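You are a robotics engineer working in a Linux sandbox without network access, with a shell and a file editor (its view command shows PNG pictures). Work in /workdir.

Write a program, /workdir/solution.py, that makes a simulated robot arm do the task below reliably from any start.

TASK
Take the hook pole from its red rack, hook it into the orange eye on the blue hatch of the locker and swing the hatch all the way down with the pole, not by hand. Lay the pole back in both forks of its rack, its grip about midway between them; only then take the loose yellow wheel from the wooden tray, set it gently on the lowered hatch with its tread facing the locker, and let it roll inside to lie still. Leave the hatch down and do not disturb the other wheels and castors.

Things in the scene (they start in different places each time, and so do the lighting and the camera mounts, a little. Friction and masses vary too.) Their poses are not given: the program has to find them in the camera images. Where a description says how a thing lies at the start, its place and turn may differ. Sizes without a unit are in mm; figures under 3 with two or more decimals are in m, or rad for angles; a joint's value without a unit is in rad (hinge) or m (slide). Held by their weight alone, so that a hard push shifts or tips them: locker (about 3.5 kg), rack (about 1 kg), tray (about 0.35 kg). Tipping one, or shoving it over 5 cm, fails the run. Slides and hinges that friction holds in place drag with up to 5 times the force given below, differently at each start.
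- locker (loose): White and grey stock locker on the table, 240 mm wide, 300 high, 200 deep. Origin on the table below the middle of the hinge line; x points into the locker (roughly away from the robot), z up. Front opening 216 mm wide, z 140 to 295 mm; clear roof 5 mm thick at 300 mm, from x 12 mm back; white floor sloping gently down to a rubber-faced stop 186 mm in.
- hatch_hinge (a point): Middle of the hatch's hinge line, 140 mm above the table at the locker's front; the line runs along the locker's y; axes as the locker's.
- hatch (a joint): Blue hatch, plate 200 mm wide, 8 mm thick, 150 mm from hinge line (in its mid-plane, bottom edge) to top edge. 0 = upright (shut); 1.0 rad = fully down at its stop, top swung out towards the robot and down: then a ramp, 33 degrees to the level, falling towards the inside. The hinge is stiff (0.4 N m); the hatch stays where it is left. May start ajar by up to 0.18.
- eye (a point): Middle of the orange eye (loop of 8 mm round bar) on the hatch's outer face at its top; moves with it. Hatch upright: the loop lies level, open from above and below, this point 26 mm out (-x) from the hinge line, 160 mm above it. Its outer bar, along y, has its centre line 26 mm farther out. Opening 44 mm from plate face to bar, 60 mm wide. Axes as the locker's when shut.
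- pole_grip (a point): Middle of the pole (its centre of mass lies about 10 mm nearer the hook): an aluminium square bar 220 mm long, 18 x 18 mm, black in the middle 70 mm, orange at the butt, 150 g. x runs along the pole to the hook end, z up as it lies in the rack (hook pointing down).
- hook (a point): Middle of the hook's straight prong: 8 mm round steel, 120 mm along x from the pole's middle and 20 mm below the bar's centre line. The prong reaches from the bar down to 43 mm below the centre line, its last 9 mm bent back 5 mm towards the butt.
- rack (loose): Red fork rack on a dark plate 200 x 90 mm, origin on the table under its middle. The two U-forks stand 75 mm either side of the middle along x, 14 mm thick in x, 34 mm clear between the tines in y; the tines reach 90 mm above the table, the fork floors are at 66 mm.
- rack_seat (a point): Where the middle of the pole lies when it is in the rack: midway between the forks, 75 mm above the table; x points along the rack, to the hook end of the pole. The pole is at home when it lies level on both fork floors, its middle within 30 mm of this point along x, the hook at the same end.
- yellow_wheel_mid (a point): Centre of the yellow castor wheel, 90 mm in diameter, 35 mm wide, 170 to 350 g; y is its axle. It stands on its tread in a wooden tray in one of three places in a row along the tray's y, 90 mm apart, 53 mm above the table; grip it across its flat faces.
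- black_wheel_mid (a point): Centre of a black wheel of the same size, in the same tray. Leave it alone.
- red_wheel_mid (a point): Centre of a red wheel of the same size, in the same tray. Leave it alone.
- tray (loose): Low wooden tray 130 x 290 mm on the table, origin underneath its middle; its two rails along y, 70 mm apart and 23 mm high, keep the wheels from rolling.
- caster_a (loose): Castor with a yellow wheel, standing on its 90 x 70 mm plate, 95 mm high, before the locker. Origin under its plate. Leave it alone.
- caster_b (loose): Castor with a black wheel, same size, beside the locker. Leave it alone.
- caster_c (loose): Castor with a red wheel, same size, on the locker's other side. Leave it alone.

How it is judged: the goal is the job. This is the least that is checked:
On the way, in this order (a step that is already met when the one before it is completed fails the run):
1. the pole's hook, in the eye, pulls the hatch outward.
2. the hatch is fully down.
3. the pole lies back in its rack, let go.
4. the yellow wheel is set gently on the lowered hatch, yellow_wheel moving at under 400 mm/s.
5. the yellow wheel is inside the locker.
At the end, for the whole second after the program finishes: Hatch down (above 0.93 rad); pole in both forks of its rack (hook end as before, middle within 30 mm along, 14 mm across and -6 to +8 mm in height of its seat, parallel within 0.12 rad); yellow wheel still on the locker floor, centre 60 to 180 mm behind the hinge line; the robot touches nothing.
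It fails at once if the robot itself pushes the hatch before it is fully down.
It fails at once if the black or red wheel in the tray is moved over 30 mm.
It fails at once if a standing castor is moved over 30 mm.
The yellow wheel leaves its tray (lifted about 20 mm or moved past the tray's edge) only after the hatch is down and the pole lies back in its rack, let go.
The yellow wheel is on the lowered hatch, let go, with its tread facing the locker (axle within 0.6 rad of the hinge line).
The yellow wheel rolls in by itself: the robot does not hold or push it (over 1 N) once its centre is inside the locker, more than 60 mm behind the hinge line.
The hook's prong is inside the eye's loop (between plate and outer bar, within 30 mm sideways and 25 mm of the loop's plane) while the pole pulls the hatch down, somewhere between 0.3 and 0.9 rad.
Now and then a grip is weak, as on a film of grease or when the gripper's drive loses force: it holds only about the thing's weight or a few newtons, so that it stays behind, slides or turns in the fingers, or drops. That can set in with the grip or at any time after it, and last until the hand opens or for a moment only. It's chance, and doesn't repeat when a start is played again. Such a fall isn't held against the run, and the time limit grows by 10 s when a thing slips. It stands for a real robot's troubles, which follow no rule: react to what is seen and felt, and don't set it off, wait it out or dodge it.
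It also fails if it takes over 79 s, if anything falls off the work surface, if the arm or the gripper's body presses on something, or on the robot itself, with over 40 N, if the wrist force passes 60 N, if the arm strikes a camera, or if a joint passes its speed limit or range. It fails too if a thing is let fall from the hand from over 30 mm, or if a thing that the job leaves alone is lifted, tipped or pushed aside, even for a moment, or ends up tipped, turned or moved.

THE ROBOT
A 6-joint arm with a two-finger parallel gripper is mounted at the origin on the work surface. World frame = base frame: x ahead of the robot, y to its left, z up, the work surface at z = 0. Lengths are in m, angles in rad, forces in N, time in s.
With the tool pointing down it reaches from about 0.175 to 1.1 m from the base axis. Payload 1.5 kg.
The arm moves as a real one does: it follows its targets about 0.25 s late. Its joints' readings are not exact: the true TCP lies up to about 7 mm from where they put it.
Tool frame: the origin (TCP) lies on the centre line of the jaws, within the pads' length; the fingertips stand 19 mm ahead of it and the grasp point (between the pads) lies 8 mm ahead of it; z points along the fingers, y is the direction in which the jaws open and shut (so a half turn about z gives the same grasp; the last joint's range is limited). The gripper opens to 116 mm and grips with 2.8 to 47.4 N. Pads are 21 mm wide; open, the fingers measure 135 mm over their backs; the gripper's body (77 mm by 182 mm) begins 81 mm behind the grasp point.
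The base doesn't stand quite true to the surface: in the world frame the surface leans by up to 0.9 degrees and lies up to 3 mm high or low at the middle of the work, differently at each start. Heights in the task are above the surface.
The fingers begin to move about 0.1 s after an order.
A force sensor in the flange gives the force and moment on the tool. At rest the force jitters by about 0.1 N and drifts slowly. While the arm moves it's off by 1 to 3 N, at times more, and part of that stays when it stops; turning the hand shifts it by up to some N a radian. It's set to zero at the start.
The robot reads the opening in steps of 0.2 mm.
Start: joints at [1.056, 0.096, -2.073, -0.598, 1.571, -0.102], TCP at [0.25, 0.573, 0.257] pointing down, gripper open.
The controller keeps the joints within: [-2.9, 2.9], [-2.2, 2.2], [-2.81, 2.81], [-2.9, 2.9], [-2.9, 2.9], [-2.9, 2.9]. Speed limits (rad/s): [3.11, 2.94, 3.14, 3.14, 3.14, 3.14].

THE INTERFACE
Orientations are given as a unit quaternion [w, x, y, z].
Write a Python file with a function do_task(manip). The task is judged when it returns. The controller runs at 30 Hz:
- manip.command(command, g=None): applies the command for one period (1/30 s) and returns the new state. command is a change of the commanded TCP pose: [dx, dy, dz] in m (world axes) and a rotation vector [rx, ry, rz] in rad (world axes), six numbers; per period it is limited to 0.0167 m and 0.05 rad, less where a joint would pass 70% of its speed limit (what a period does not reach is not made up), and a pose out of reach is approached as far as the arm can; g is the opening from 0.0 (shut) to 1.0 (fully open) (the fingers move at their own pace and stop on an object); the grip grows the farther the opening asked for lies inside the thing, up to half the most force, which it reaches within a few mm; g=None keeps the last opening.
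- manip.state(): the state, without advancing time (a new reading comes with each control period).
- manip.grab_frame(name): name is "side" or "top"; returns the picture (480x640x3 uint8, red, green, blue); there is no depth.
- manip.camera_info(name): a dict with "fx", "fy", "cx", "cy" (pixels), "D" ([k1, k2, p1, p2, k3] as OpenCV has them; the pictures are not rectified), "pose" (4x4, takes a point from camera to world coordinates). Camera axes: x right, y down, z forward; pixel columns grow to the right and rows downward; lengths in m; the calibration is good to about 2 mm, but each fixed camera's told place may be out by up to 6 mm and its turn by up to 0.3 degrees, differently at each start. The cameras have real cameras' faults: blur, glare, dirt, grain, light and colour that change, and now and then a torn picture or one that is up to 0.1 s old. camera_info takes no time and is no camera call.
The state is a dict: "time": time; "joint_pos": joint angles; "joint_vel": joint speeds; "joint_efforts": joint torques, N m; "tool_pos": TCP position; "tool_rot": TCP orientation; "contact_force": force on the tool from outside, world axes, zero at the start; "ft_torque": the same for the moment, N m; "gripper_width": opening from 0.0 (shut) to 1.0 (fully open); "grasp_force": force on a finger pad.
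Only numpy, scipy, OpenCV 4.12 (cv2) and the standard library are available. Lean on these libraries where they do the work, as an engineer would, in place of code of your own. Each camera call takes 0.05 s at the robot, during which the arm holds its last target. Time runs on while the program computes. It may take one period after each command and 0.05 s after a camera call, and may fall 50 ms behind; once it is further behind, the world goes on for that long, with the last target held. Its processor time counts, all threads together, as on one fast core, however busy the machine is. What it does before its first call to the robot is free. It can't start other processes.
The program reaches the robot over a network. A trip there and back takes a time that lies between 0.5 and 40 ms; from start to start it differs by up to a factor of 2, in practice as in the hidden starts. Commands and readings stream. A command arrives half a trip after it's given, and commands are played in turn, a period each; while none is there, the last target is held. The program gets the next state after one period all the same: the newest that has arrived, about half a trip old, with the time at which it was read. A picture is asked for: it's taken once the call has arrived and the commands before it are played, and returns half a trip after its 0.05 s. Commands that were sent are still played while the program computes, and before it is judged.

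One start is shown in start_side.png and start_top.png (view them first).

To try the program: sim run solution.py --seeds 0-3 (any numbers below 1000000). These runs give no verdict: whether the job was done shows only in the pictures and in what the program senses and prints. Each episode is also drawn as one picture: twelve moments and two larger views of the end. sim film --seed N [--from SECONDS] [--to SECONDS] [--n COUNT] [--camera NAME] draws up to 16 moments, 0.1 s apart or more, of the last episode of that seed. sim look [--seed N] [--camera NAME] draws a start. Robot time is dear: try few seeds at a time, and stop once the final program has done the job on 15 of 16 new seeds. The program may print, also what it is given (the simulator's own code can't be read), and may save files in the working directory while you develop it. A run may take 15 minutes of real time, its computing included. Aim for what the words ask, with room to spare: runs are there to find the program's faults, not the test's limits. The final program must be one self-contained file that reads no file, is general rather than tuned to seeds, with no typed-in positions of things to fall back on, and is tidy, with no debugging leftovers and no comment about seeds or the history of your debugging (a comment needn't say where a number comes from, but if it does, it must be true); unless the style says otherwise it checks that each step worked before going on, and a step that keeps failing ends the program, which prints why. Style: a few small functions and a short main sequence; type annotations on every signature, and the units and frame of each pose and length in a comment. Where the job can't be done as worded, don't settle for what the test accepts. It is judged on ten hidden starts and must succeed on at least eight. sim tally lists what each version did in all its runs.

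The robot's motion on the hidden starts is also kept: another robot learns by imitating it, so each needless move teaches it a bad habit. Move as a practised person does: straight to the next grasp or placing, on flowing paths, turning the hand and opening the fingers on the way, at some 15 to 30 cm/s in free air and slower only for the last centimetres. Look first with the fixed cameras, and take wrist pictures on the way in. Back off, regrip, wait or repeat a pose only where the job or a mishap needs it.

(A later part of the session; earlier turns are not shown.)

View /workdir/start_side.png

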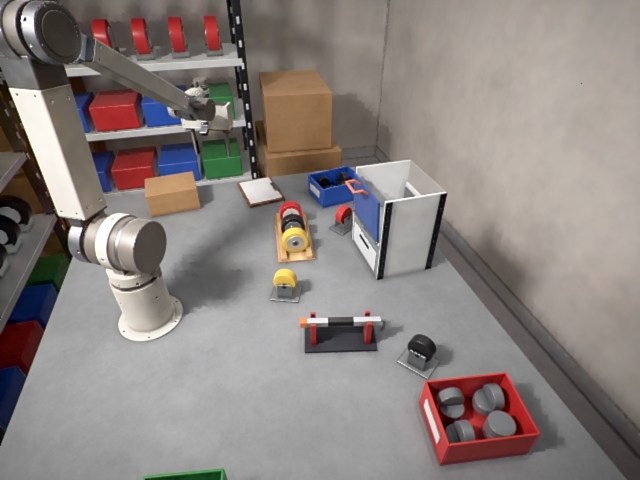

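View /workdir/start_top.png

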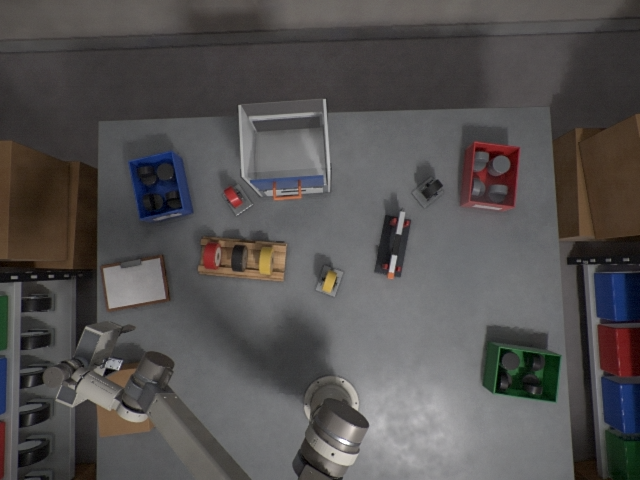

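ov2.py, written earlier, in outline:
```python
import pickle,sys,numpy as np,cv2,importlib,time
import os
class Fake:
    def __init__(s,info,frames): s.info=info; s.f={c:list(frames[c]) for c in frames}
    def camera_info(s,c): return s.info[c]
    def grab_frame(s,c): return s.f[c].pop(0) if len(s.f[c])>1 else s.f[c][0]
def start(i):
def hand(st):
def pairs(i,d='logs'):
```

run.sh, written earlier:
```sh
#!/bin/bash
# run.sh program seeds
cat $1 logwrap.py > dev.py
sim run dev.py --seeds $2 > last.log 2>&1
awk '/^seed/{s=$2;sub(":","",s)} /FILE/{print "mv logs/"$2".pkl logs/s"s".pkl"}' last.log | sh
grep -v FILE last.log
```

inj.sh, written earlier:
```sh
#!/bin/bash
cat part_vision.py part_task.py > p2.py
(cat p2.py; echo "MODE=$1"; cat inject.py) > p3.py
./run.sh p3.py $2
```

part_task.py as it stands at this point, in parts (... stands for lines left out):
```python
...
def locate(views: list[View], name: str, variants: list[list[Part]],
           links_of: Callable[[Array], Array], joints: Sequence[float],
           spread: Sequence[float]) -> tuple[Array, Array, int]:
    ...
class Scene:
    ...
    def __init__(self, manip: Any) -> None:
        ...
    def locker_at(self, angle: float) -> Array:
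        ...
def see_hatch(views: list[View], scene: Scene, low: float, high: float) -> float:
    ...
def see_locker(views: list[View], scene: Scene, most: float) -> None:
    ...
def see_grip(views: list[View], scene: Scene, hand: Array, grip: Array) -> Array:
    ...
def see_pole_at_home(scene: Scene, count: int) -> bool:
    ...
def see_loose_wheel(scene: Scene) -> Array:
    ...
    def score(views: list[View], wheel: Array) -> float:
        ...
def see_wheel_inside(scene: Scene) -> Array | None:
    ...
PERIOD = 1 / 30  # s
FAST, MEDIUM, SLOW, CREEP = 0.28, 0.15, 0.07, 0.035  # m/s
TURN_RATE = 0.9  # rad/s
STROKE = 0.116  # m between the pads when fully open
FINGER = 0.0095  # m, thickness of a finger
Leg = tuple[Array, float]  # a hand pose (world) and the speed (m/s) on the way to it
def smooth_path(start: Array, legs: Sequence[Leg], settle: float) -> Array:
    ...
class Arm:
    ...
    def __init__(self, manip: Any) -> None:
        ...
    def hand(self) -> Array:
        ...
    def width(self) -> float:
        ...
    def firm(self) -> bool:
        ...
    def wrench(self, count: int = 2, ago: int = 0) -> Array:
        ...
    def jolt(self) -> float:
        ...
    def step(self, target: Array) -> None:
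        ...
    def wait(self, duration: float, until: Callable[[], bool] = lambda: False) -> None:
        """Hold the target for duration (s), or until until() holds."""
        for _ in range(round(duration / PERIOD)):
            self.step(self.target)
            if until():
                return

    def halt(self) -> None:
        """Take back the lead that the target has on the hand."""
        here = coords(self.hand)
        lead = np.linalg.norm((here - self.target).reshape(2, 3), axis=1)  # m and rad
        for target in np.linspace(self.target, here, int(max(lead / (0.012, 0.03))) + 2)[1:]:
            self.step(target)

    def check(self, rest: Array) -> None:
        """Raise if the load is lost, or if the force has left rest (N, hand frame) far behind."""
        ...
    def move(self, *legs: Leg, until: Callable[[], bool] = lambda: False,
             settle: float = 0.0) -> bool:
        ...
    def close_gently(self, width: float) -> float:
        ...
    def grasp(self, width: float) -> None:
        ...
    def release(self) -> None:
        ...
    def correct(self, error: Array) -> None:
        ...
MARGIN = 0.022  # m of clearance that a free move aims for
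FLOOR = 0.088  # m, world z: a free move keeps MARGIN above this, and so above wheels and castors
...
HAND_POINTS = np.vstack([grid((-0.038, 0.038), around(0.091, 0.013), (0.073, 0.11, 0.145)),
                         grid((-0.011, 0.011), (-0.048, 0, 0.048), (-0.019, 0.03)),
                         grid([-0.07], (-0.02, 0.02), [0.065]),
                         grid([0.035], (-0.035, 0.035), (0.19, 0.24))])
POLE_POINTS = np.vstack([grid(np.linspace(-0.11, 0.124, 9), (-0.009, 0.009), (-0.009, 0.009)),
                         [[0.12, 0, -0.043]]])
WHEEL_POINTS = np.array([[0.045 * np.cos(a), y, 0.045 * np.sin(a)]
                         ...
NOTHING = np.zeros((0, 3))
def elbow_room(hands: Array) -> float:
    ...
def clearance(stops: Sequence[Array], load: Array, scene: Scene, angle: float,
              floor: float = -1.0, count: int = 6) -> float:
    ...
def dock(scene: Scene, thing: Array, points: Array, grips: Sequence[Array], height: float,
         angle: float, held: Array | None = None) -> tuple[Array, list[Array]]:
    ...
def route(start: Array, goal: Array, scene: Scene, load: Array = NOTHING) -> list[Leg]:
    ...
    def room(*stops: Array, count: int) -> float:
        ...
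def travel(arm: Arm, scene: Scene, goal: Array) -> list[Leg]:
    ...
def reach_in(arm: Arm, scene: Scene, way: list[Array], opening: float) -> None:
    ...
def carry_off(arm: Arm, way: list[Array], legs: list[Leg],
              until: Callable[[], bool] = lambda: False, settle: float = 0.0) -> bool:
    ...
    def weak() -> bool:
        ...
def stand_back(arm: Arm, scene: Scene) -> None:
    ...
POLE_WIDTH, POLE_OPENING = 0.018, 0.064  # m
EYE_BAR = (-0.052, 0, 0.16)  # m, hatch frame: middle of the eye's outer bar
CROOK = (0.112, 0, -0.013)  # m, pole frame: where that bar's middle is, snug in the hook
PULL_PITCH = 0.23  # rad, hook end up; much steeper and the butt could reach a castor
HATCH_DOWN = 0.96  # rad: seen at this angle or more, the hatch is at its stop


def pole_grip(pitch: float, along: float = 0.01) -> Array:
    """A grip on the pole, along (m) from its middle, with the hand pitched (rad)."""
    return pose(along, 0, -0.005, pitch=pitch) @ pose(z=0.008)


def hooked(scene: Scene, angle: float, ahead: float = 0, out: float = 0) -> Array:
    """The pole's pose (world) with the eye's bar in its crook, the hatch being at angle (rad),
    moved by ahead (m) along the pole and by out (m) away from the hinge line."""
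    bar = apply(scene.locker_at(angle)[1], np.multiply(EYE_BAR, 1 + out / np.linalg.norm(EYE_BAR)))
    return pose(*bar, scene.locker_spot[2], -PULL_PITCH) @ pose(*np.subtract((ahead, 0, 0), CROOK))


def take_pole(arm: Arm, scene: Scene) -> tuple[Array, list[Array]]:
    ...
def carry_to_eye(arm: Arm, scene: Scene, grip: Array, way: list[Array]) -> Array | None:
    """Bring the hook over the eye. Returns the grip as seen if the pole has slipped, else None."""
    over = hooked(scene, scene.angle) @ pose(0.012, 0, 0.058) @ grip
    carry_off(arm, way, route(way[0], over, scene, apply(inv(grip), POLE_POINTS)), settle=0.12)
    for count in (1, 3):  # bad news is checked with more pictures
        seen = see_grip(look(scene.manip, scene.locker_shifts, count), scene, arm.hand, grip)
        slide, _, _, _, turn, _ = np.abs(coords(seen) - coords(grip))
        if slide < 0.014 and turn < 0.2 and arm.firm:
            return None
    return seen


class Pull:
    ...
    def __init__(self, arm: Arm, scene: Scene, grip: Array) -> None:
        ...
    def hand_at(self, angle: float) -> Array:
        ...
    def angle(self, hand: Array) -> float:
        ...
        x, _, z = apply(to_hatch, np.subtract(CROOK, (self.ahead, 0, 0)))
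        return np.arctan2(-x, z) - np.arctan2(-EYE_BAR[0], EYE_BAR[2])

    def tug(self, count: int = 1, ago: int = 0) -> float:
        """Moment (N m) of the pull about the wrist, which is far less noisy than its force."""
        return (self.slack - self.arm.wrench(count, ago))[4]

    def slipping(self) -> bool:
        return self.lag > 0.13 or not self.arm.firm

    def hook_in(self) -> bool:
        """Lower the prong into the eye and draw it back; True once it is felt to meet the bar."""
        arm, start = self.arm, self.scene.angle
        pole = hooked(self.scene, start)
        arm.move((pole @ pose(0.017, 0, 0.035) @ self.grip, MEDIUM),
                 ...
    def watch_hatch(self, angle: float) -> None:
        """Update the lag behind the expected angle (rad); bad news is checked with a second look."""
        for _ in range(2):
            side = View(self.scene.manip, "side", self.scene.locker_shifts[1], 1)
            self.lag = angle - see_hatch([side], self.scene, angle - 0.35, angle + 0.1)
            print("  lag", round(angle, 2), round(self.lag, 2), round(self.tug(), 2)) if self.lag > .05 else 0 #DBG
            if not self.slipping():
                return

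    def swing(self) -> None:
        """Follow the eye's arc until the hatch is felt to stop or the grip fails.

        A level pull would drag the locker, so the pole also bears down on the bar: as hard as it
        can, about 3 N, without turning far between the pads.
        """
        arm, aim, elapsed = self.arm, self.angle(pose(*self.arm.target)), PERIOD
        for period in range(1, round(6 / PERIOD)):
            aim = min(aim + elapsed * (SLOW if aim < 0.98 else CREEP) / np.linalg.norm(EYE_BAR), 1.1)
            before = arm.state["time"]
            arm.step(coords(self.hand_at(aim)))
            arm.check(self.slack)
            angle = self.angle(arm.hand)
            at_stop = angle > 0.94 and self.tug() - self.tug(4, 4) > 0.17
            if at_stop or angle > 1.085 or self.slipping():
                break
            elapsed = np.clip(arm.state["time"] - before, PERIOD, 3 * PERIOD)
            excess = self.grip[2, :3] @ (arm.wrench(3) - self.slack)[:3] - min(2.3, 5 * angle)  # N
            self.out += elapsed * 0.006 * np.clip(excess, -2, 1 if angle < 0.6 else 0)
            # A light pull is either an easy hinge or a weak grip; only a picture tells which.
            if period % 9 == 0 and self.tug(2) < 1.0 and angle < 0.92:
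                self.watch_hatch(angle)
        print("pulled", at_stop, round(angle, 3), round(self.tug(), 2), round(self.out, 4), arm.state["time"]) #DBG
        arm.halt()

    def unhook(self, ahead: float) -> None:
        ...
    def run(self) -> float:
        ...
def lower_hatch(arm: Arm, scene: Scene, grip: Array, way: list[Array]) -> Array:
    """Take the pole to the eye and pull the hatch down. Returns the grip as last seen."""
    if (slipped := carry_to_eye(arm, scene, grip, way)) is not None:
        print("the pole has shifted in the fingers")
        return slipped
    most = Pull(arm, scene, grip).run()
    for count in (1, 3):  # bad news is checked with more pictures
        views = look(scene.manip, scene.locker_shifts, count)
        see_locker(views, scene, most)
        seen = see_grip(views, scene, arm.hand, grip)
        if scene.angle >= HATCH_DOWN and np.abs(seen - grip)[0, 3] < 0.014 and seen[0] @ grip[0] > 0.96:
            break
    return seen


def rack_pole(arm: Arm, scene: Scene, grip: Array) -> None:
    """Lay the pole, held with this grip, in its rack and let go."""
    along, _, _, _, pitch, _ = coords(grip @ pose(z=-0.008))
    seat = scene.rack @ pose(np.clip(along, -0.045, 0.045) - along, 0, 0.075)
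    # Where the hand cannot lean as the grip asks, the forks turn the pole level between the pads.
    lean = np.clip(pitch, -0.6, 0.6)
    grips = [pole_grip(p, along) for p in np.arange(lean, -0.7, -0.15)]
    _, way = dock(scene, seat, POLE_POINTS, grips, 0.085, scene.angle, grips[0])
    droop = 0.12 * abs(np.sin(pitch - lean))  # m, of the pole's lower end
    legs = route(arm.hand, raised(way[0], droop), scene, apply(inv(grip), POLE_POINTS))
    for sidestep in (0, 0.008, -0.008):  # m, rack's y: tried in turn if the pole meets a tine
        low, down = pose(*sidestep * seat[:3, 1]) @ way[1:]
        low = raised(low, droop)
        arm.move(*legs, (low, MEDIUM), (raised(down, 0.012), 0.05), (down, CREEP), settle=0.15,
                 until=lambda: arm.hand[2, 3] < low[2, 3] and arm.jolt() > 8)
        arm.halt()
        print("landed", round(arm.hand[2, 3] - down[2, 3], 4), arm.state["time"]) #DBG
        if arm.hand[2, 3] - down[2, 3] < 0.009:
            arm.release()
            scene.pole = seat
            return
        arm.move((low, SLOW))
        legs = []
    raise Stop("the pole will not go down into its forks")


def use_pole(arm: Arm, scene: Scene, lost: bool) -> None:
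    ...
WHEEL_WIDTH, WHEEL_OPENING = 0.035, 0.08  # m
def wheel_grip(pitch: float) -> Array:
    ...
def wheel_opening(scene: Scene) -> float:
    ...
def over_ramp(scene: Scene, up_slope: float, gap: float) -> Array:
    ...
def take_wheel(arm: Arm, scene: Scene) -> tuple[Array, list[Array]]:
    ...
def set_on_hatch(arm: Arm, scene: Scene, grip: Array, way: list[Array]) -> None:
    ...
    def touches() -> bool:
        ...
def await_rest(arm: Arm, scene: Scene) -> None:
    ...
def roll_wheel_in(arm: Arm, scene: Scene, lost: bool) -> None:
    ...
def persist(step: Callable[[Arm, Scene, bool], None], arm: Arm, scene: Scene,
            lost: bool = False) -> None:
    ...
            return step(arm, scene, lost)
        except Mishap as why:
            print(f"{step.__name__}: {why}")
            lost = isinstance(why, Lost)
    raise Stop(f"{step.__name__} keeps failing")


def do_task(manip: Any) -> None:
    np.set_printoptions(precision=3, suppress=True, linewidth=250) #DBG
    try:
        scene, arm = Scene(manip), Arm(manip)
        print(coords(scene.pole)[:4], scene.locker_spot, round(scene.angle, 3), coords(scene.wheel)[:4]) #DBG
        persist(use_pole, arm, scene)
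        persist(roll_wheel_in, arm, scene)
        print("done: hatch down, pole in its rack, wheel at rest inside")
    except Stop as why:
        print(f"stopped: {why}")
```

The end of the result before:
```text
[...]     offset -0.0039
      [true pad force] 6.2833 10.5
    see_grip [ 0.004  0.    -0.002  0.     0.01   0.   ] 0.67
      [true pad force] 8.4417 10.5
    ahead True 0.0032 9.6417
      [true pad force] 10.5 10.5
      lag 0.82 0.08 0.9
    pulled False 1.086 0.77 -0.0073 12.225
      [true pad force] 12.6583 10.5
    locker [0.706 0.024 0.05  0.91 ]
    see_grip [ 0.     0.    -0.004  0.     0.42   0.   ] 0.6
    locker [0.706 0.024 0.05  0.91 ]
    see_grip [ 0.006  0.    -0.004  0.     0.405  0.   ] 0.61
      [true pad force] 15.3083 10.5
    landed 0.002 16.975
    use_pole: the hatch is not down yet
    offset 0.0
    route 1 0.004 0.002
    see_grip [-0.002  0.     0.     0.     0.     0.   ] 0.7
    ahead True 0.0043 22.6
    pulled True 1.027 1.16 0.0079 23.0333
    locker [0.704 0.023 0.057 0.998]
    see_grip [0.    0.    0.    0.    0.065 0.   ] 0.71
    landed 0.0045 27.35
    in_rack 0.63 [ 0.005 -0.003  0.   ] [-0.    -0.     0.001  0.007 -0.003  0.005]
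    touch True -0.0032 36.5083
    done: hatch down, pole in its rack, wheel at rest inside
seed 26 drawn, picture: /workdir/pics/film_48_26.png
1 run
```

```bash
cd /workdir && ./inj.sh "(1,17.95,99)" 27 | cut -c1-200 | grep -v -e close -e inside\ 
```

```text
seed 27: ran (28.47 s, 0.87 s of it while the program computed)
  peaks (forces smoothed over 0.04 s; joint_speed as a share of its limit): {'wrist_N': 7.06, 'joint_speed': 0.26}
  printed:
    [ 0.487 -0.355  0.075 -0.106] [ 0.638  0.002 -0.045] 0.184 [ 0.418  0.326  0.053 -0.036]
    offset 0.0015
      [true pad force] 6.7583 5.5
      [true pad force] 8.7583 1.6
    see_grip [0.    0.    0.    0.    0.085 0.   ] 0.44
    ahead True 0.0041 10.525
      [true pad force] 10.925 5.6
    pulled False 0.785 0.11 -0.004 12.025
    locker [ 0.638  0.002 -0.046  0.606]
    see_grip [-0.088  0.     0.012  0.     1.28   0.   ] 0.4
    locker [ 0.638  0.002 -0.046  0.606]
    see_grip [-0.09   0.     0.012  0.     1.295  0.   ] 0.41
    landed 0.0018 20.0
    use_pole: the hatch is not down yet
    offset 0.016
    use_pole: the fingers got no firm hold
    offset 0.0097
    use_pole: the fingers got no firm hold
    stopped: use_pole keeps failing
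seed 27 drawn, picture: /workdir/pics/film_49_27.png
1 run
```

```bash
cd /workdir && sim film --seed 27 --from 10.4 --to 21 --n 16 --camera side; python3 -c "
import pickle,cv2,numpy as np
rows,fr,info=pickle.load(open('logs/s27.pkl','rb'))
for c,g,r in rows[::2]:
    if 10.3<r['time']<14: print(round(r['time'],2),round(g*116,1),r['tool_pos'].round(3),round(r['gripper_width']*116,1),round(r['grasp_force'],1),np.round(r['contact_force'],1),np.round(r['ft_torque'],2))
"
```

View /workdir/pics/part_4_27.png

```text
picture: /workdir/pics/part_4_27.png
10.32 17.9 [0.466 0.012 0.292] 18.0 1.6 [-3.2 -2.7 -1.9] [-0.08  0.18 -0.03]
10.39 17.9 [0.463 0.013 0.291] 18.0 1.6 [-3.5 -2.6 -1.1] [-0.08  0.17 -0.02]
10.46 17.9 [0.46  0.013 0.29 ] 18.0 1.6 [-3.8 -2.2 -1.3] [-0.09  0.19 -0.03]
10.53 17.9 [0.456 0.014 0.29 ] 18.0 2.3 [ 0.8 -3.4 -1.5] [-0.17 -0.7  -0.06]
10.59 17.9 [0.452 0.014 0.289] 18.0 3.2 [ 2.6 -3.3 -0.8] [-0.22 -1.07 -0.08]
10.66 17.9 [0.449 0.014 0.288] 18.0 3.5 [ 2.4 -3.3 -0.7] [-0.21 -1.05 -0.09]
10.72 17.9 [0.445 0.015 0.286] 18.0 3.8 [ 2.2 -2.9 -0.2] [-0.23 -1.05 -0.11]
10.79 17.9 [0.442 0.015 0.283] 18.0 4.8 [ 2.2 -3.5 -0.1] [-0.3  -1.02 -0.13]
10.86 17.9 [0.438 0.016 0.279] 18.0 5.7 [ 1.7 -4.1  0.6] [-0.35 -1.02 -0.17]
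10.93 17.9 [0.435 0.016 0.276] 18.0 5.6 [ 1.9 -3.8  0.3] [-0.31 -1.06 -0.14]
10.99 17.9 [0.431 0.016 0.272] 18.0 5.7 [ 1.7 -3.6 -0.1] [-0.31 -1.06 -0.14]
11.06 17.9 [0.428 0.016 0.269] 18.0 5.7 [ 1.8 -3.6  0.1] [-0.29 -1.02 -0.13]
11.12 17.9 [0.425 0.016 0.265] 18.0 5.7 [ 1.6 -3.1  0.8] [-0.29 -1.05 -0.13]
11.19 17.9 [0.422 0.016 0.261] 18.0 5.7 [ 1.9 -3.3  0.5] [-0.27 -1.06 -0.12]
11.26 17.9 [0.419 0.016 0.258] 18.0 5.5 [ 1.2 -2.8  1. ] [-0.26 -0.97 -0.11]
11.32 17.9 [0.416 0.016 0.254] 18.0 5.7 [ 1.3 -3.6  0.9] [-0.26 -0.97 -0.12]
11.39 17.9 [0.413 0.016 0.25 ] 18.0 5.5 [ 1.  -3.2  0.9] [-0.24 -0.99 -0.12]
11.46 17.9 [0.411 0.017 0.246] 18.0 5.3 [ 2.  -3.3  0.2] [-0.26 -1.06 -0.11]
11.53 17.9 [0.408 0.017 0.242] 18.0 5.1 [ 1.6 -3.2 -0.1] [-0.25 -1.05 -0.09]
11.59 17.9 [0.406 0.017 0.238] 18.0 4.9 [ 1.2 -3.5  1.1] [-0.23 -0.98 -0.1 ]
11.66 17.9 [0.404 0.017 0.235] 18.0 4.9 [ 1.1 -3.4  0.7] [-0.22 -0.99 -0.11]
11.72 17.9 [0.402 0.017 0.231] 18.0 4.6 [ 2.  -3.3  0.9] [-0.22 -1.03 -0.08]
11.79 17.9 [0.4   0.017 0.228] 18.0 3.9 [ 1.9 -3.2  0.9] [-0.19 -0.99 -0.07]
11.86 17.9 [0.398 0.017 0.223] 18.0 2.5 [ 1.  -3.1  0.8] [-0.19 -0.8  -0.07]
11.93 17.9 [0.396 0.017 0.218] 18.0 1.7 [-0.8 -2.   0.5] [-0.14 -0.47 -0.05]
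11.99 17.9 [0.394 0.017 0.212] 18.0 0.8 [-2.3 -2.2 -0.7] [-0.09 -0.07 -0.04]
12.06 17.9 [0.391 0.017 0.206] 18.0 0.0 [-3.6 -1.9 -0.1] [-0.09  0.19 -0.04]
12.12 17.9 [0.389 0.016 0.201] 18.0 0.0 [-4.  -2.6 -0.1] [-0.11  0.19 -0.03]
12.19 17.9 [0.389 0.016 0.199] 17.9 0.0 [-4.3 -2.7  0.7] [-0.11  0.18 -0.05]
12.26 17.9 [0.389 0.016 0.199] 17.9 0.0 [-3.7 -2.5  0.7] [-0.11  0.14 -0.04]
12.32 17.9 [0.388 0.016 0.2  ] 17.9 0.0 [-4.2 -2.6 -0.4] [-0.1   0.22 -0.03]
12.39 17.9 [0.39  0.016 0.202] 17.9 0.0 [-4.3 -2.4  0.3] [-0.08  0.22 -0.03]
12.46 17.9 [0.392 0.016 0.206] 17.9 0.0 [-4.1 -2.  -0.4] [-0.09  0.2  -0.04]
12.53 17.9 [0.396 0.015 0.21 ] 17.9 0.0 [-3.8 -2.7  0.1] [-0.09  0.19 -0.03]
12.59 17.9 [0.4   0.015 0.213] 17.9 0.0 [-4.3 -2.1 -0.1] [-0.07  0.21 -0.03]
12.66 17.9 [0.404 0.014 0.216] 17.9 0.0 [-3.8 -2.9 -0.5] [-0.09  0.2  -0.02]
12.72 17.9 [0.407 0.014 0.217] 17.9 0.0 [-4.2 -2.5 -0.1] [-0.08  0.18 -0.02]
12.79 17.9 [0.411 0.014 0.218] 17.9 0.0 [-4.  -2.5 -0.1] [-0.08  0.18 -0.03]
12.86 17.9 [0.413 0.014 0.218] 17.9 0.0 [-4.1 -2.7  0.6] [-0.09  0.18 -0.03]
12.93 17.9 [0.415 0.014 0.219] 17.9 0.0 [-4.  -2.7  0.4] [-0.08  0.18 -0.02]
12.99 17.9 [0.416 0.014 0.219] 17.9 0.0 [-4.2 -2.7  0. ] [-0.09  0.18 -0.03]
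13.06 17.9 [0.417 0.014 0.22 ] 17.9 0.0 [-4.  -2.6  0.1] [-0.09  0.19 -0.04]
13.12 17.9 [0.417 0.014 0.22 ] 17.9 0.0 [-4.  -2.7  0.1] [-0.09  0.19 -0.03]
13.19 17.9 [0.417 0.014 0.22 ] 17.9 0.0 [-3.7 -2.6 -0.1] [-0.09  0.19 -0.03]
13.26 17.9 [0.417 0.014 0.22 ] 17.9 0.0 [-4.2 -2.4  0.2] [-0.1   0.19 -0.03]
13.32 17.9 [0.417 0.014 0.22 ] 17.9 0.0 [-3.7 -2.3  0.2] [-0.09  0.18 -0.04]
13.39 17.9 [0.416 0.015 0.22 ] 17.9 0.0 [-4.1 -2.6 -0.5] [-0.09  0.19 -0.04]
13.46 17.9 [0.416 0.015 0.221] 17.9 0.0 [-3.5 -2.6 -0.3] [-0.09  0.18 -0.03]
13.53 17.9 [0.415 0.015 0.224] 17.9 0.0 [-3.4 -2.7  0.1] [-0.1   0.16 -0.02]
13.59 17.9 [0.413 0.015 0.226] 17.9 0.0 [-3.6 -2.8 -0.1] [-0.1   0.17 -0.03]
13.66 17.9 [0.41  0.015 0.227] 17.9 0.0 [-3.1 -2.2  0.4] [-0.09  0.17 -0.03]
13.72 17.9 [0.406 0.016 0.228] 17.9 0.0 [-4.1 -2.2  0.1] [-0.08  0.19 -0.04]
13.79 17.9 [0.403 0.016 0.23 ] 17.9 0.0 [-3.  -2.5  0.1] [-0.08  0.19 -0.02]
13.86 17.9 [0.401 0.016 0.233] 17.9 0.0 [-3.3 -3.1 -0.1] [-0.1   0.17 -0.04]
13.93 17.9 [0.398 0.017 0.236] 17.9 0.0 [-3.7 -2.7 -0.3] [-0.1   0.17 -0.03]
13.99 17.9 [0.395 0.017 0.239] 17.9 0.0 [-3.4 -2.7  0.2] [-0.08  0.17 -0.03]
```

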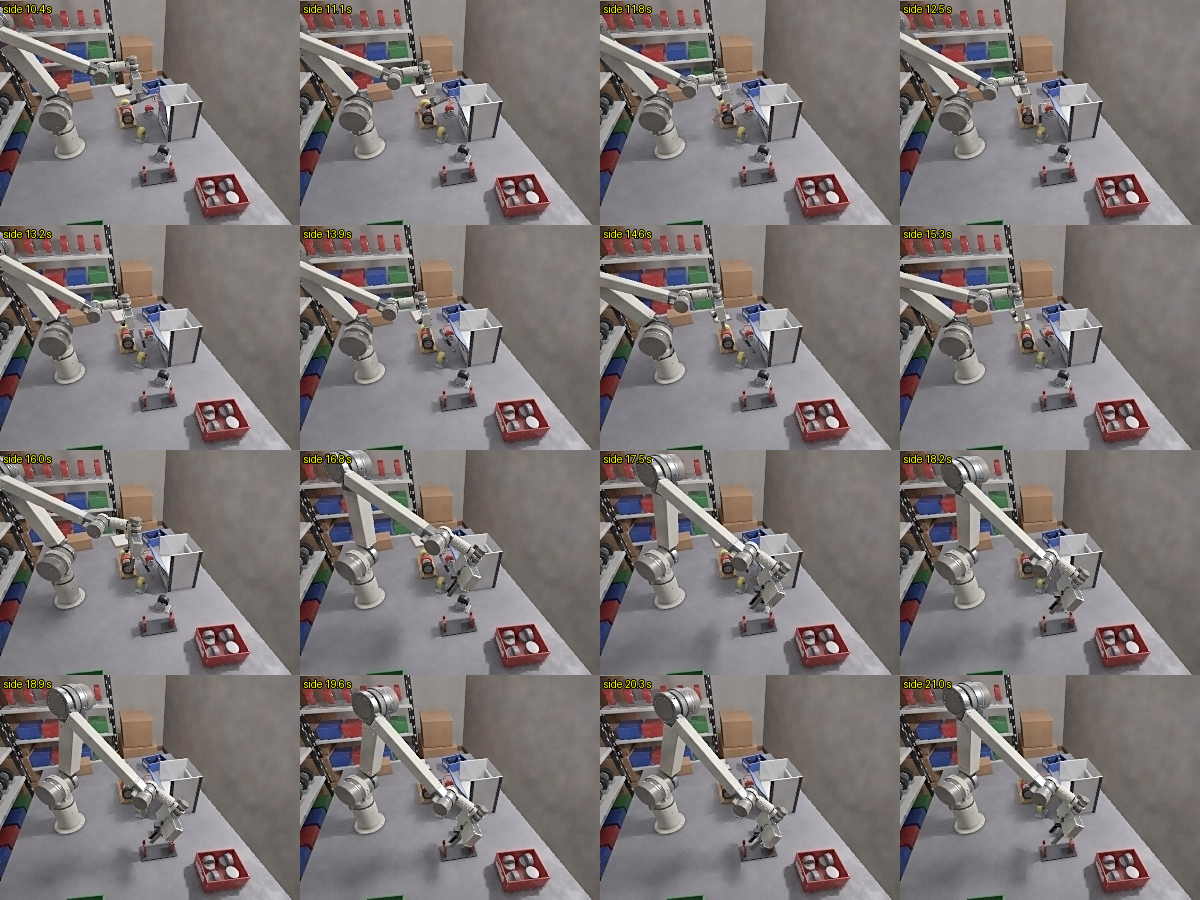

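```bash
cd /workdir && sed -i 's/self.tug(2) < 1.0 and/self.tug(2) < 1.4 and/; s/self.lag > 0.13 or/self.lag > 0.1 or/; s/if self.lag > .05 else 0/if self.lag > .03 else 0/' part_task.py && ./inj.sh "(1,17.95,99)" 27 | cut -c1-200 | grep -v -e close -e inside\ 
```

```text
seed 27: ran (28.47 s, 1.03 s of it while the program computed)
  peaks (forces smoothed over 0.04 s; joint_speed as a share of its limit): {'wrist_N': 6.0, 'joint_speed': 0.27}
  printed:
    [ 0.487 -0.355  0.075 -0.106] [ 0.638  0.002 -0.045] 0.184 [ 0.418  0.326  0.053 -0.036]
    offset 0.0015
      [true pad force] 6.85 5.5
      [true pad force] 8.85 1.6
    see_grip [0.002 0.    0.    0.    0.085 0.   ] 0.42
    ahead True 0.0041 10.6333
      [true pad force] 11.0917 5.5
      lag 0.71 0.09 0.78
    pulled False 0.789 -0.0 -0.0023 12.1417
    locker [ 0.638  0.002 -0.045  0.61 ]
    see_grip [-0.072  0.     0.008  0.     1.25   0.   ] 0.47
    locker [ 0.638  0.002 -0.045  0.608]
    see_grip [-0.072  0.     0.012  0.     1.295  0.   ] 0.39
    landed 0.0018 20.3667
    use_pole: the hatch is not down yet
    offset 0.0
    use_pole: the fingers got no firm hold
    offset 0.0
    use_pole: the fingers got no firm hold
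    stopped: use_pole keeps failing
seed 27 drawn, picture: /workdir/pics/film_50_27.png
1 run
```

```bash
cd /workdir && sed -i 's/self.tug(2) < 1.4 and/self.tug(2) < 1.2 and/' part_task.py && ./inj.sh "(1,17.8,11.2)" 27 | cut -c1-200 | grep -v -e close -e inside\ 
```

```text
seed 27: ran (44.93 s, 1.43 s of it while the program computed)
  peaks (forces smoothed over 0.04 s; joint_speed as a share of its limit): {'wrist_N': 8.2, 'joint_speed': 0.26}
  printed:
    [ 0.487 -0.355  0.075 -0.106] [ 0.638  0.002 -0.045] 0.184 [ 0.418  0.326  0.053 -0.036]
    offset 0.0009
      [true pad force] 6.875 9.5
      [true pad force] 8.875 9.7
    see_grip [0.002 0.    0.    0.    0.    0.   ] 0.43
    ahead True 0.006 10.625
      [true pad force] 11.0583 7.7
    pulled False 0.403 1.28 0.0053 11.225
      [true pad force] 13.0583 6.9
    locker [ 0.638  0.002 -0.045  0.45 ]
    see_grip [0.004 0.    0.    0.    0.05  0.   ] 0.56
    locker [ 0.638  0.002 -0.045  0.45 ]
    see_grip [0.006 0.    0.    0.    0.015 0.   ] 0.57
      [true pad force] 15.7667 6.9
    landed 0.0019 17.7333
    use_pole: the hatch is not down yet
    offset 0.0
    see_grip [-0.002  0.     0.     0.     0.015  0.   ] 0.44
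    ahead True 0.0009 23.5917
    pulled True 1.067 1.6 0.0043 25.325
    locker [ 0.638  0.002 -0.045  1.018]
    see_grip [-0.004  0.     0.004  0.     0.12   0.   ] 0.46
    route 1 0.014 0.011
    landed 0.0018 30.325
    in_rack 0.7 [0. 0. 0.] [-0.    -0.     0.002  0.002 -0.001  0.008]
    touch True -0.002 39.2
    done: hatch down, pole in its rack, wheel at rest inside
seed 27 drawn, picture: /workdir/pics/film_51_27.png
1 run
```

```bash
cd /workdir && cat part_vision.py part_task.py > p2.py && (cat p2.py; cat <<'EOF'
_rp=rack_pole; _n=[0]
def rack_pole(arm,scene,grip):
    keep=scene.rack; _n[0]+=1
    if _n[0]==1: scene.rack=keep@pose(0.03,-0.014)
    try: _rp(arm,scene,grip)
    finally: scene.rack=keep
EOF
) > p3.py && ./run.sh p3.py 14 | cut -c1-200 | grep -v -e close -e inside\ 
```

```text
seed 14: ran (17.23 s, 0.91 s of it while the program computed)
  peaks (forces smoothed over 0.04 s; joint_speed as a share of its limit): {'wrist_N': 50.19, 'joint_speed': 0.25}
  printed:
    [ 0.384 -0.174  0.075 -0.016] [0.673 0.081 0.091] 0.129 [ 0.464  0.149  0.053 -0.011]
    offset 0.0
    see_grip [ 0.002  0.    -0.004  0.    -0.01   0.   ] 0.63
    ahead True 0.0015 9.6083
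    pulled True 1.046 1.77 0.0012 12.0083
    locker [0.672 0.08  0.09  1.021]
    see_grip [ 0.002  0.    -0.008  0.     0.12   0.   ] 0.65
    landed 0.0241 15.8583
    stopped: the hand ran into something
seed 14 drawn, picture: /workdir/pics/film_52_14.png
1 run
```

```bash
cd /workdir && python3 -c "
import pickle,cv2,numpy as np
rows,fr,info=pickle.load(open('logs/s14.pkl','rb'))
for c,g,r in rows:
    if 15.1<r['time']<18: print(round(r['time'],2),(c[:3]*1000).round(1),(r['tool_pos']*1000).round(1),np.round(r['contact_force'],1),np.round(r['ft_torque'],2))
"
```

```text
15.12 [ 0.   0.  -4.2] [ 426.6 -174.6  164.6] [ 1.1 -0.5 -1.4] [-0.09 -0.12  0.  ]
15.16 [ 0.   0.  -3.7] [ 427.  -177.8  159.8] [-0.5 -0.2 -0.6] [-0.07 -0.12  0.  ]
15.19 [ 0.   0.  -3.2] [ 427.2 -180.3  155. ] [-0.7  0.9 -1.1] [-0.07 -0.15  0.02]
15.22 [ 0.   0.  -2.7] [ 427.2 -182.3  150.2] [-0.9  1.7 -0.7] [-0.06 -0.13  0.02]
15.26 [ 0.   0.  -2.2] [ 427.4 -183.8  145.5] [-0.8  0.9 -1. ] [-0.04 -0.11  0.01]
15.29 [ 0.   0.  -1.9] [ 427.7 -185.2  141.3] [-0.2  1.2 -2.1] [-0.03 -0.12 -0.  ]
15.32 [ 0.   0.  -1.7] [ 428.1 -186.4  137.4] [ 0.6  1.3 -2. ] [-0.02 -0.13  0.01]
15.36 [ 0.   0.  -1.7] [ 428.5 -187.3  133.9] [-0.6  1.  -1.8] [-0.02 -0.14  0.01]
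15.39 [ 0.   0.  -1.7] [ 429.  -188.2  130.7] [-0.7  0.6 -2.3] [-0.02 -0.12  0.01]
15.43 [ 0.   0.  -1.7] [ 429.6 -189.1  127.9] [-0.8  0.9 -1.4] [-0.01 -0.12  0.01]
15.46 [ 0.   0.  -1.7] [ 430.4 -189.8  125.4] [-0.6  0.9 -1.1] [-0.02 -0.12  0.  ]
15.49 [ 0.   0.  -1.7] [ 431.1 -190.4  123.1] [ 0.2 -0.2 -0.5] [-0.03 -0.16 -0.  ]
15.53 [ 0.   0.  -1.7] [ 431.4 -190.7  120.7] [ 0.6  0.1 -0.8] [-0.02 -0.16  0.01]
15.56 [ 0.   0.  -1.7] [ 431.4 -190.8  118.2] [ 0.1  0.1 -0.9] [-0.03 -0.15  0.  ]
15.59 [ 0.   0.  -1.7] [ 431.  -190.6  115.6] [-0.2  0.4 -0.5] [-0.01 -0.14  0.01]
15.62 [ 0.   0.  -1.6] [ 430.4 -190.4  113. ] [-0.3  0.8 -1.4] [ 0.01 -0.13  0.01]
15.66 [ 0.   0.  -1.6] [ 429.8 -190.1  110.4] [-0.6  1.2 -1. ] [ 0.   -0.12  0.02]
15.69 [ 0.   0.  -1.5] [ 429.2 -189.8  107.9] [-0.7  0.8 -1.5] [ 0.01 -0.12 -0.  ]
15.72 [ 0.   0.  -1.5] [ 428.7 -189.5  105.6] [-1.1  0.6 -1.5] [-0.   -0.12 -0.  ]
15.76 [ 0.   0.  -1.4] [ 428.7 -189.6  103.7] [-3.   2.2  9.3] [0.05 0.2  0.02]
15.79 [ 0.   0.  -1.3] [ 429.3 -190.   102.4] [-8.1  7.6 29.9] [ 0.92  1.85 -0.11]
15.82 [ 1.1 -0.4  7.3] [ 430.7 -191.2  102.2] [-9.7  6.5 44.1] [ 0.71  2.63 -0.07]
15.86 [ 1.1 -0.4  7.3] [ 432.  -192.3  102. ] [-9.6  5.4 48.7] [ 0.56  2.84 -0.1 ]
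15.89 [-0.  0.  0.] [ 432.7 -192.7  101.6] [-8.2  5.8 46.5] [ 0.39  2.31 -0.17]
15.93 [ 3.5 -2.7 -0.8] [ 432.9 -192.8  101.5] [-10.5   6.6  51.3] [ 0.73  2.85 -0.11]
```

```bash
cd /workdir && python3 - <<'EOF'
s=open('part_task.py').read()
def rep(a,b,n=1):
    global s
    assert s.count(a)==n,(a,s.count(a)); s=s.replace(a,b)
rep('''    def halt(self) -> None:
        """Take back the lead that the target has on the hand."""
        here = coords(self.hand)
''','''    def halt(self, rise: float = 0.0) -> None:
        """Take back the lead that the target has on the hand, and ease off upwards by rise (m)."""
        here = coords(raised(self.hand, rise))
''')
rep("int(max(lead / (0.012, 0.03)))","int(max(lead / (0.015, 0.03)))")
a=s.index("        arm.move(*legs, (low, MEDIUM), (raised(down, 0.012)")
b=s.index('''    raise Stop("the pole will not go down''')
s=s[:a]+'''        met = arm.move(*legs, (low, MEDIUM), (down, CREEP), settle=0.15,
                       until=lambda: arm.hand[2, 3] < low[2, 3] and arm.jolt() > 5)
        on_tine = arm.hand[2, 3] - down[2, 3] > 0.012
        print("landed", met, round(arm.hand[2, 3] - down[2, 3], 4), arm.state["time"]) #DBG
        if not on_tine:
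            arm.halt(0.002 if met else 0)
            arm.release()
            scene.pole = seat
            return
        arm.halt(0.012)
        arm.wait(0.3)
        legs = []
'''+s[b:]
open('part_task.py','w').write(s)
EOF
cat part_vision.py part_task.py > p2.py && (cat p2.py; tail -6 p3.py) > p4.py && tail -8 p4.py && ./run.sh p4.py 14 | cut -c1-200 | grep -v -e close -e inside\ 
```

```text
    except Stop as why:
        print(f"stopped: {why}")
_rp=rack_pole; _n=[0]
def rack_pole(arm,scene,grip):
    keep=scene.rack; _n[0]+=1
    if _n[0]==1: scene.rack=keep@pose(0.03,-0.014)
    try: _rp(arm,scene,grip)
    finally: scene.rack=keep
seed 14: ran (40.61 s, 1.33 s of it while the program computed)
  peaks (forces smoothed over 0.04 s; joint_speed as a share of its limit): {'wrist_N': 36.03, 'joint_speed': 0.32}
  printed:
    [ 0.384 -0.174  0.075 -0.016] [0.673 0.081 0.091] 0.129 [ 0.464  0.149  0.053 -0.011]
    offset -0.0023
    see_grip [ 0.004  0.    -0.004  0.     0.01   0.   ] 0.6
    ahead True 0.0016 9.675
    pulled True 1.045 1.76 0.0011 12.075
    locker [0.672 0.08  0.09  1.022]
    see_grip [ 0.004  0.    -0.004  0.     0.09   0.   ] 0.73
    landed True 0.0248 16.0417
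    landed False 0.0018 18.1083
    dock 0.023 -0.2 [-0.03  0.    0.11]
    in_rack 0.69 [ 0.035 -0.006  0.   ] [ 0.    -0.     0.005  0.034 -0.006  0.011]
    in_rack 0.69 [ 0.035 -0.006  0.   ] [ 0.    -0.     0.004  0.034 -0.006  0.009]
    dock 0.023 -0.2 [-0.03   0.     0.104]
    offset 0.0
    landed False 0.0018 29.7
    roll_wheel_in: the pole had to be seen to first
    dock 0.023 -0.2 [-0.03  0.    0.11]
    in_rack 0.76 [0. 0. 0.] [ 0.    -0.    -0.    -0.001  0.001  0.   ]
    touch True -0.0013 37.0083
    done: hatch down, pole in its rack, wheel at rest inside
seed 14 drawn, picture: /workdir/pics/film_53_14.png
1 run
```

```bash
cd /workdir && python3 - <<'EOF'
s=open('part_task.py').read()
def rep(a,b,n=1):
    global s
    assert s.count(a)==n,(a,s.count(a)); s=s.replace(a,b)
rep("arm.jolt() > 5)\n        on_tine","arm.jolt() > 7)\n        on_tine")
rep('''def hooked(''','''def same_grip(seen: Array, grip: Array) -> bool:
    """Whether the pole is seen to have neither slid nor turned much from this grip."""
    slide, _, _, _, turn, _ = np.abs(coords(seen) - coords(grip))
    return slide < 0.014 and turn < 0.2


def hooked(''')
rep('''        slide, _, _, _, turn, _ = np.abs(coords(seen) - coords(grip))
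        if slide < 0.014 and turn < 0.2 and arm.firm:''','''        if same_grip(seen, grip) and arm.firm:''')
rep("np.abs(seen - grip)[0, 3] < 0.014 and seen[0] @ grip[0] > 0.96:","same_grip(seen, grip):")
rep('''    def slipping(self) -> bool:
''','''    def slipping(self) -> bool:
        """Whether the hatch is seen to trail the hand, or the pads have lost their force."""
''')
rep('''def do_task(manip: Any) -> None:
''','''def do_task(manip: Any) -> None:
    """Do the job, and print how it ended."""
''')
open('part_task.py','w').write(s)
EOF
cat > build.sh <<'EOF'
#!/bin/bash
cd /workdir; cat part_vision.py part_task.py > p2.py; grep -v '#DBG' p2.py > solution.py
EOF
chmod +x build.sh; ./build.sh; python3 - <<'EOF'
import ast,re
src=open('/workdir/solution.py').read(); t=ast.parse(src)
for n in ast.walk(t):
    if isinstance(n,ast.FunctionDef):
        if n.returns is None or any(a.annotation is None and a.arg!='self' for a in n.args.args): print('annot',n.name)
        st={x.id for x in ast.walk(n) if isinstance(x,ast.Name) and isinstance(x.ctx,ast.Store)}|{a.arg for a in n.args.args}
        ld={x.id for x in ast.walk(n) if isinstance(x,ast.Name) and isinstance(x.ctx,ast.Load)}
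        if st-ld-{'_'}: print('unused',n.name,st-ld-{'_'})
names={x.name for x in ast.walk(t) if isinstance(x,(ast.FunctionDef,ast.ClassDef))}|{x.id for x in ast.walk(t) if isinstance(x,ast.Name)}|{x.attr for x in ast.walk(t) if isinstance(x,ast.Attribute) and isinstance(x.ctx,ast.Store)}
print('once',[n for n in names if len(re.findall(r'\b'+n+r'\b',src))==1])
for i,l in enumerate(src.splitlines(),1):
    if len(l)>100: print(i,len(l),l)
print(len(src.splitlines())); print([l for l in src.splitlines() if 'print' in l])
EOF
grep -n "^# ------" solution.py; sed -n '338,346p' solution.py
```

```text
once ['isinstance', 'map', 'sorted', 'do_task']
207 101         change = np.linalg.norm(cv2.blur(self.image - backdrop.image, (3, 3)), axis=2, keepdims=True)
215 102         small.image, small.projection = cv2.pyrDown(self.image), self.projection * [[0.5], [0.5], [1]]
912 101         """Update the lag behind the expected angle (rad); bad news is checked with a second look."""
927 101             aim = min(aim + elapsed * (SLOW if aim < 0.98 else CREEP) / np.linalg.norm(EYE_BAR), 1.1)
1133
['        print("the pole has shifted in the fingers")', '            print(f"{step.__name__}: {why}")', '    """Do the job, and print how it ended."""', '        print("done: hatch down, pole in its rack, wheel at rest inside")', '        print(f"stopped: {why}")']
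37:# ---------------------------------------------------------------- geometry
78:# ---------------------------------------------------------------- models of the things
167:# ---------------------------------------------------------------- vision
416:# ---------------------------------------------------------------- the scene
537:# ---------------------------------------------------------------- the arm
683:# ---------------------------------------------------------------- keeping clear of things
818:# ---------------------------------------------------------------- the pole and the hatch
1027:# ---------------------------------------------------------------- the wheel
1111:# ---------------------------------------------------------------- the job
def likeness(seen: Array, model: Array, weight: Array) -> tuple[float, Array]:
    """Weighted correlation of seen and model colours, and its gradient in the seen ones."""
    seen, model = seen - weight @ seen, model - weight @ model
    model = model / np.sqrt(weight @ (model ** 2).sum(1) + 1)
    spread = np.sqrt(weight @ (seen ** 2).sum(1) + GRAIN)
    score = weight @ (seen * model).sum(1) / spread
    return score, weight[:, None] * (model - score * seen / spread) / spread
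```

```bash
cd /workdir && python3 - <<'EOF'
def edit(f,pairs):
    s=open(f).read()
    for a,b in pairs:
        assert s.count(a)==1,a; s=s.replace(a,b)
    open(f,'w').write(s)
edit('part_vision.py',[("change = np.linalg.norm(cv2.blur(self.image - backdrop.image, (3, 3)), axis=2, keepdims=True)","change = np.linalg.norm(cv2.blur(self.image - backdrop.image, (3, 3)), axis=2)[..., None]"),
("        small.image, small.projection = cv2.pyrDown(self.image), self.projection * [[0.5], [0.5], [1]]\n","        small.image = cv2.pyrDown(self.image)\n        small.projection = self.projection * [[0.5], [0.5], [1]]\n")])
edit('part_task.py',[("bad news is checked with a second look.","bad news gets a second look."),
("            aim = min(aim + elapsed * (SLOW if aim < 0.98 else CREEP) / np.linalg.norm(EYE_BAR), 1.1)\n","            rate = (SLOW if aim < 0.98 else CREEP) / np.linalg.norm(EYE_BAR)  # rad/s\n            aim = min(aim + elapsed * rate, 1.1)\n")])
EOF
./build.sh; sim run solution.py --seeds 100-103
```

```text
seed 100: ran (28.97 s, 0.97 s of it while the program computed)
  peaks (forces smoothed over 0.04 s; joint_speed as a share of its limit): {'wrist_N': 8.66, 'joint_speed': 0.31}
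  printed:
    done: hatch down, pole in its rack, wheel at rest inside
seed 101: ran (31.74 s, 0.78 s of it while the program computed)
  peaks (forces smoothed over 0.04 s; joint_speed as a share of its limit): {'wrist_N': 7.95, 'joint_speed': 0.51}
  printed:
    done: hatch down, pole in its rack, wheel at rest inside
seed 102: ran (1.94 s, 0.32 s of it while the program computed)
  peaks (forces smoothed over 0.04 s; joint_speed as a share of its limit): {'wrist_N': 0.02, 'joint_speed': 0.0}
  printed:
    stopped: cannot find the locker in the pictures
seed 103: ran (31.21 s, 0.92 s of it while the program computed)
  peaks (forces smoothed over 0.04 s; joint_speed as a share of its limit): {'wrist_N': 6.33, 'joint_speed': 0.31}
  printed:
    done: hatch down, pole in its rack, wheel at rest inside
seed 100 drawn, picture: /workdir/pics/film_57_100.png
seed 101 drawn, picture: /workdir/pics/film_57_101.png
seed 103 drawn, picture: /workdir/pics/film_57_103.png
4 run
```

```bash
cd /workdir && ./run.sh p2.py 102 | cut -c1-200; python3 - <<'EOF'
from ov2 import *
fk=start(102)
cv2.imwrite('a.png',np.vstack([np.hstack(fk.f[c]) for c in('top','side')])[...,::-1])
v=S.look(fk,np.zeros((2,3)),3)
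for vs in (v,v[:1],v[1:]):
    print(S.search(vs,[S.LOCKER],S.locker_links(np.r_[0,0,0,0.09]),S.around(.6,.15)))
EOF
```

View /workdir/a.png

```text
seed 102: ran (1.91 s, 0.28 s of it while the program computed)
  peaks (forces smoothed over 0.04 s; joint_speed as a share of its limit): {'wrist_N': 0.02, 'joint_speed': 0.0}
  printed:
    stopped: cannot find the locker in the pictures
1 run
[(np.float32(0.28084517), array([0.622, 0.301, 0.1  ]), np.int64(0)), (np.float32(0.22186136), array([0.582, 0.296, 0.75 ]), np.int64(0)), (np.float32(0.19841455), array([0.649, 0.353, 0.05 ]), np.int64(0))]
[(np.float32(0.72747856), array([ 0.656,  0.027, -0.05 ]), np.int64(0)), (np.float32(0.34297183), array([0.63 , 0.227, 0.   ]), np.int64(0)), (np.float32(0.2766027), array([ 0.625,  0.152, -0.   ]), np.int64(0))]
[(np.float32(0.43416172), array([ 0.212,  0.113, -0.55 ]), np.int64(0)), (np.float32(0.41266426), array([ 0.704,  0.281, -0.45 ]), np.int64(0)), (np.float32(0.2998866), array([0.605, 0.293, 0.45 ]), np.int64(0))]
```

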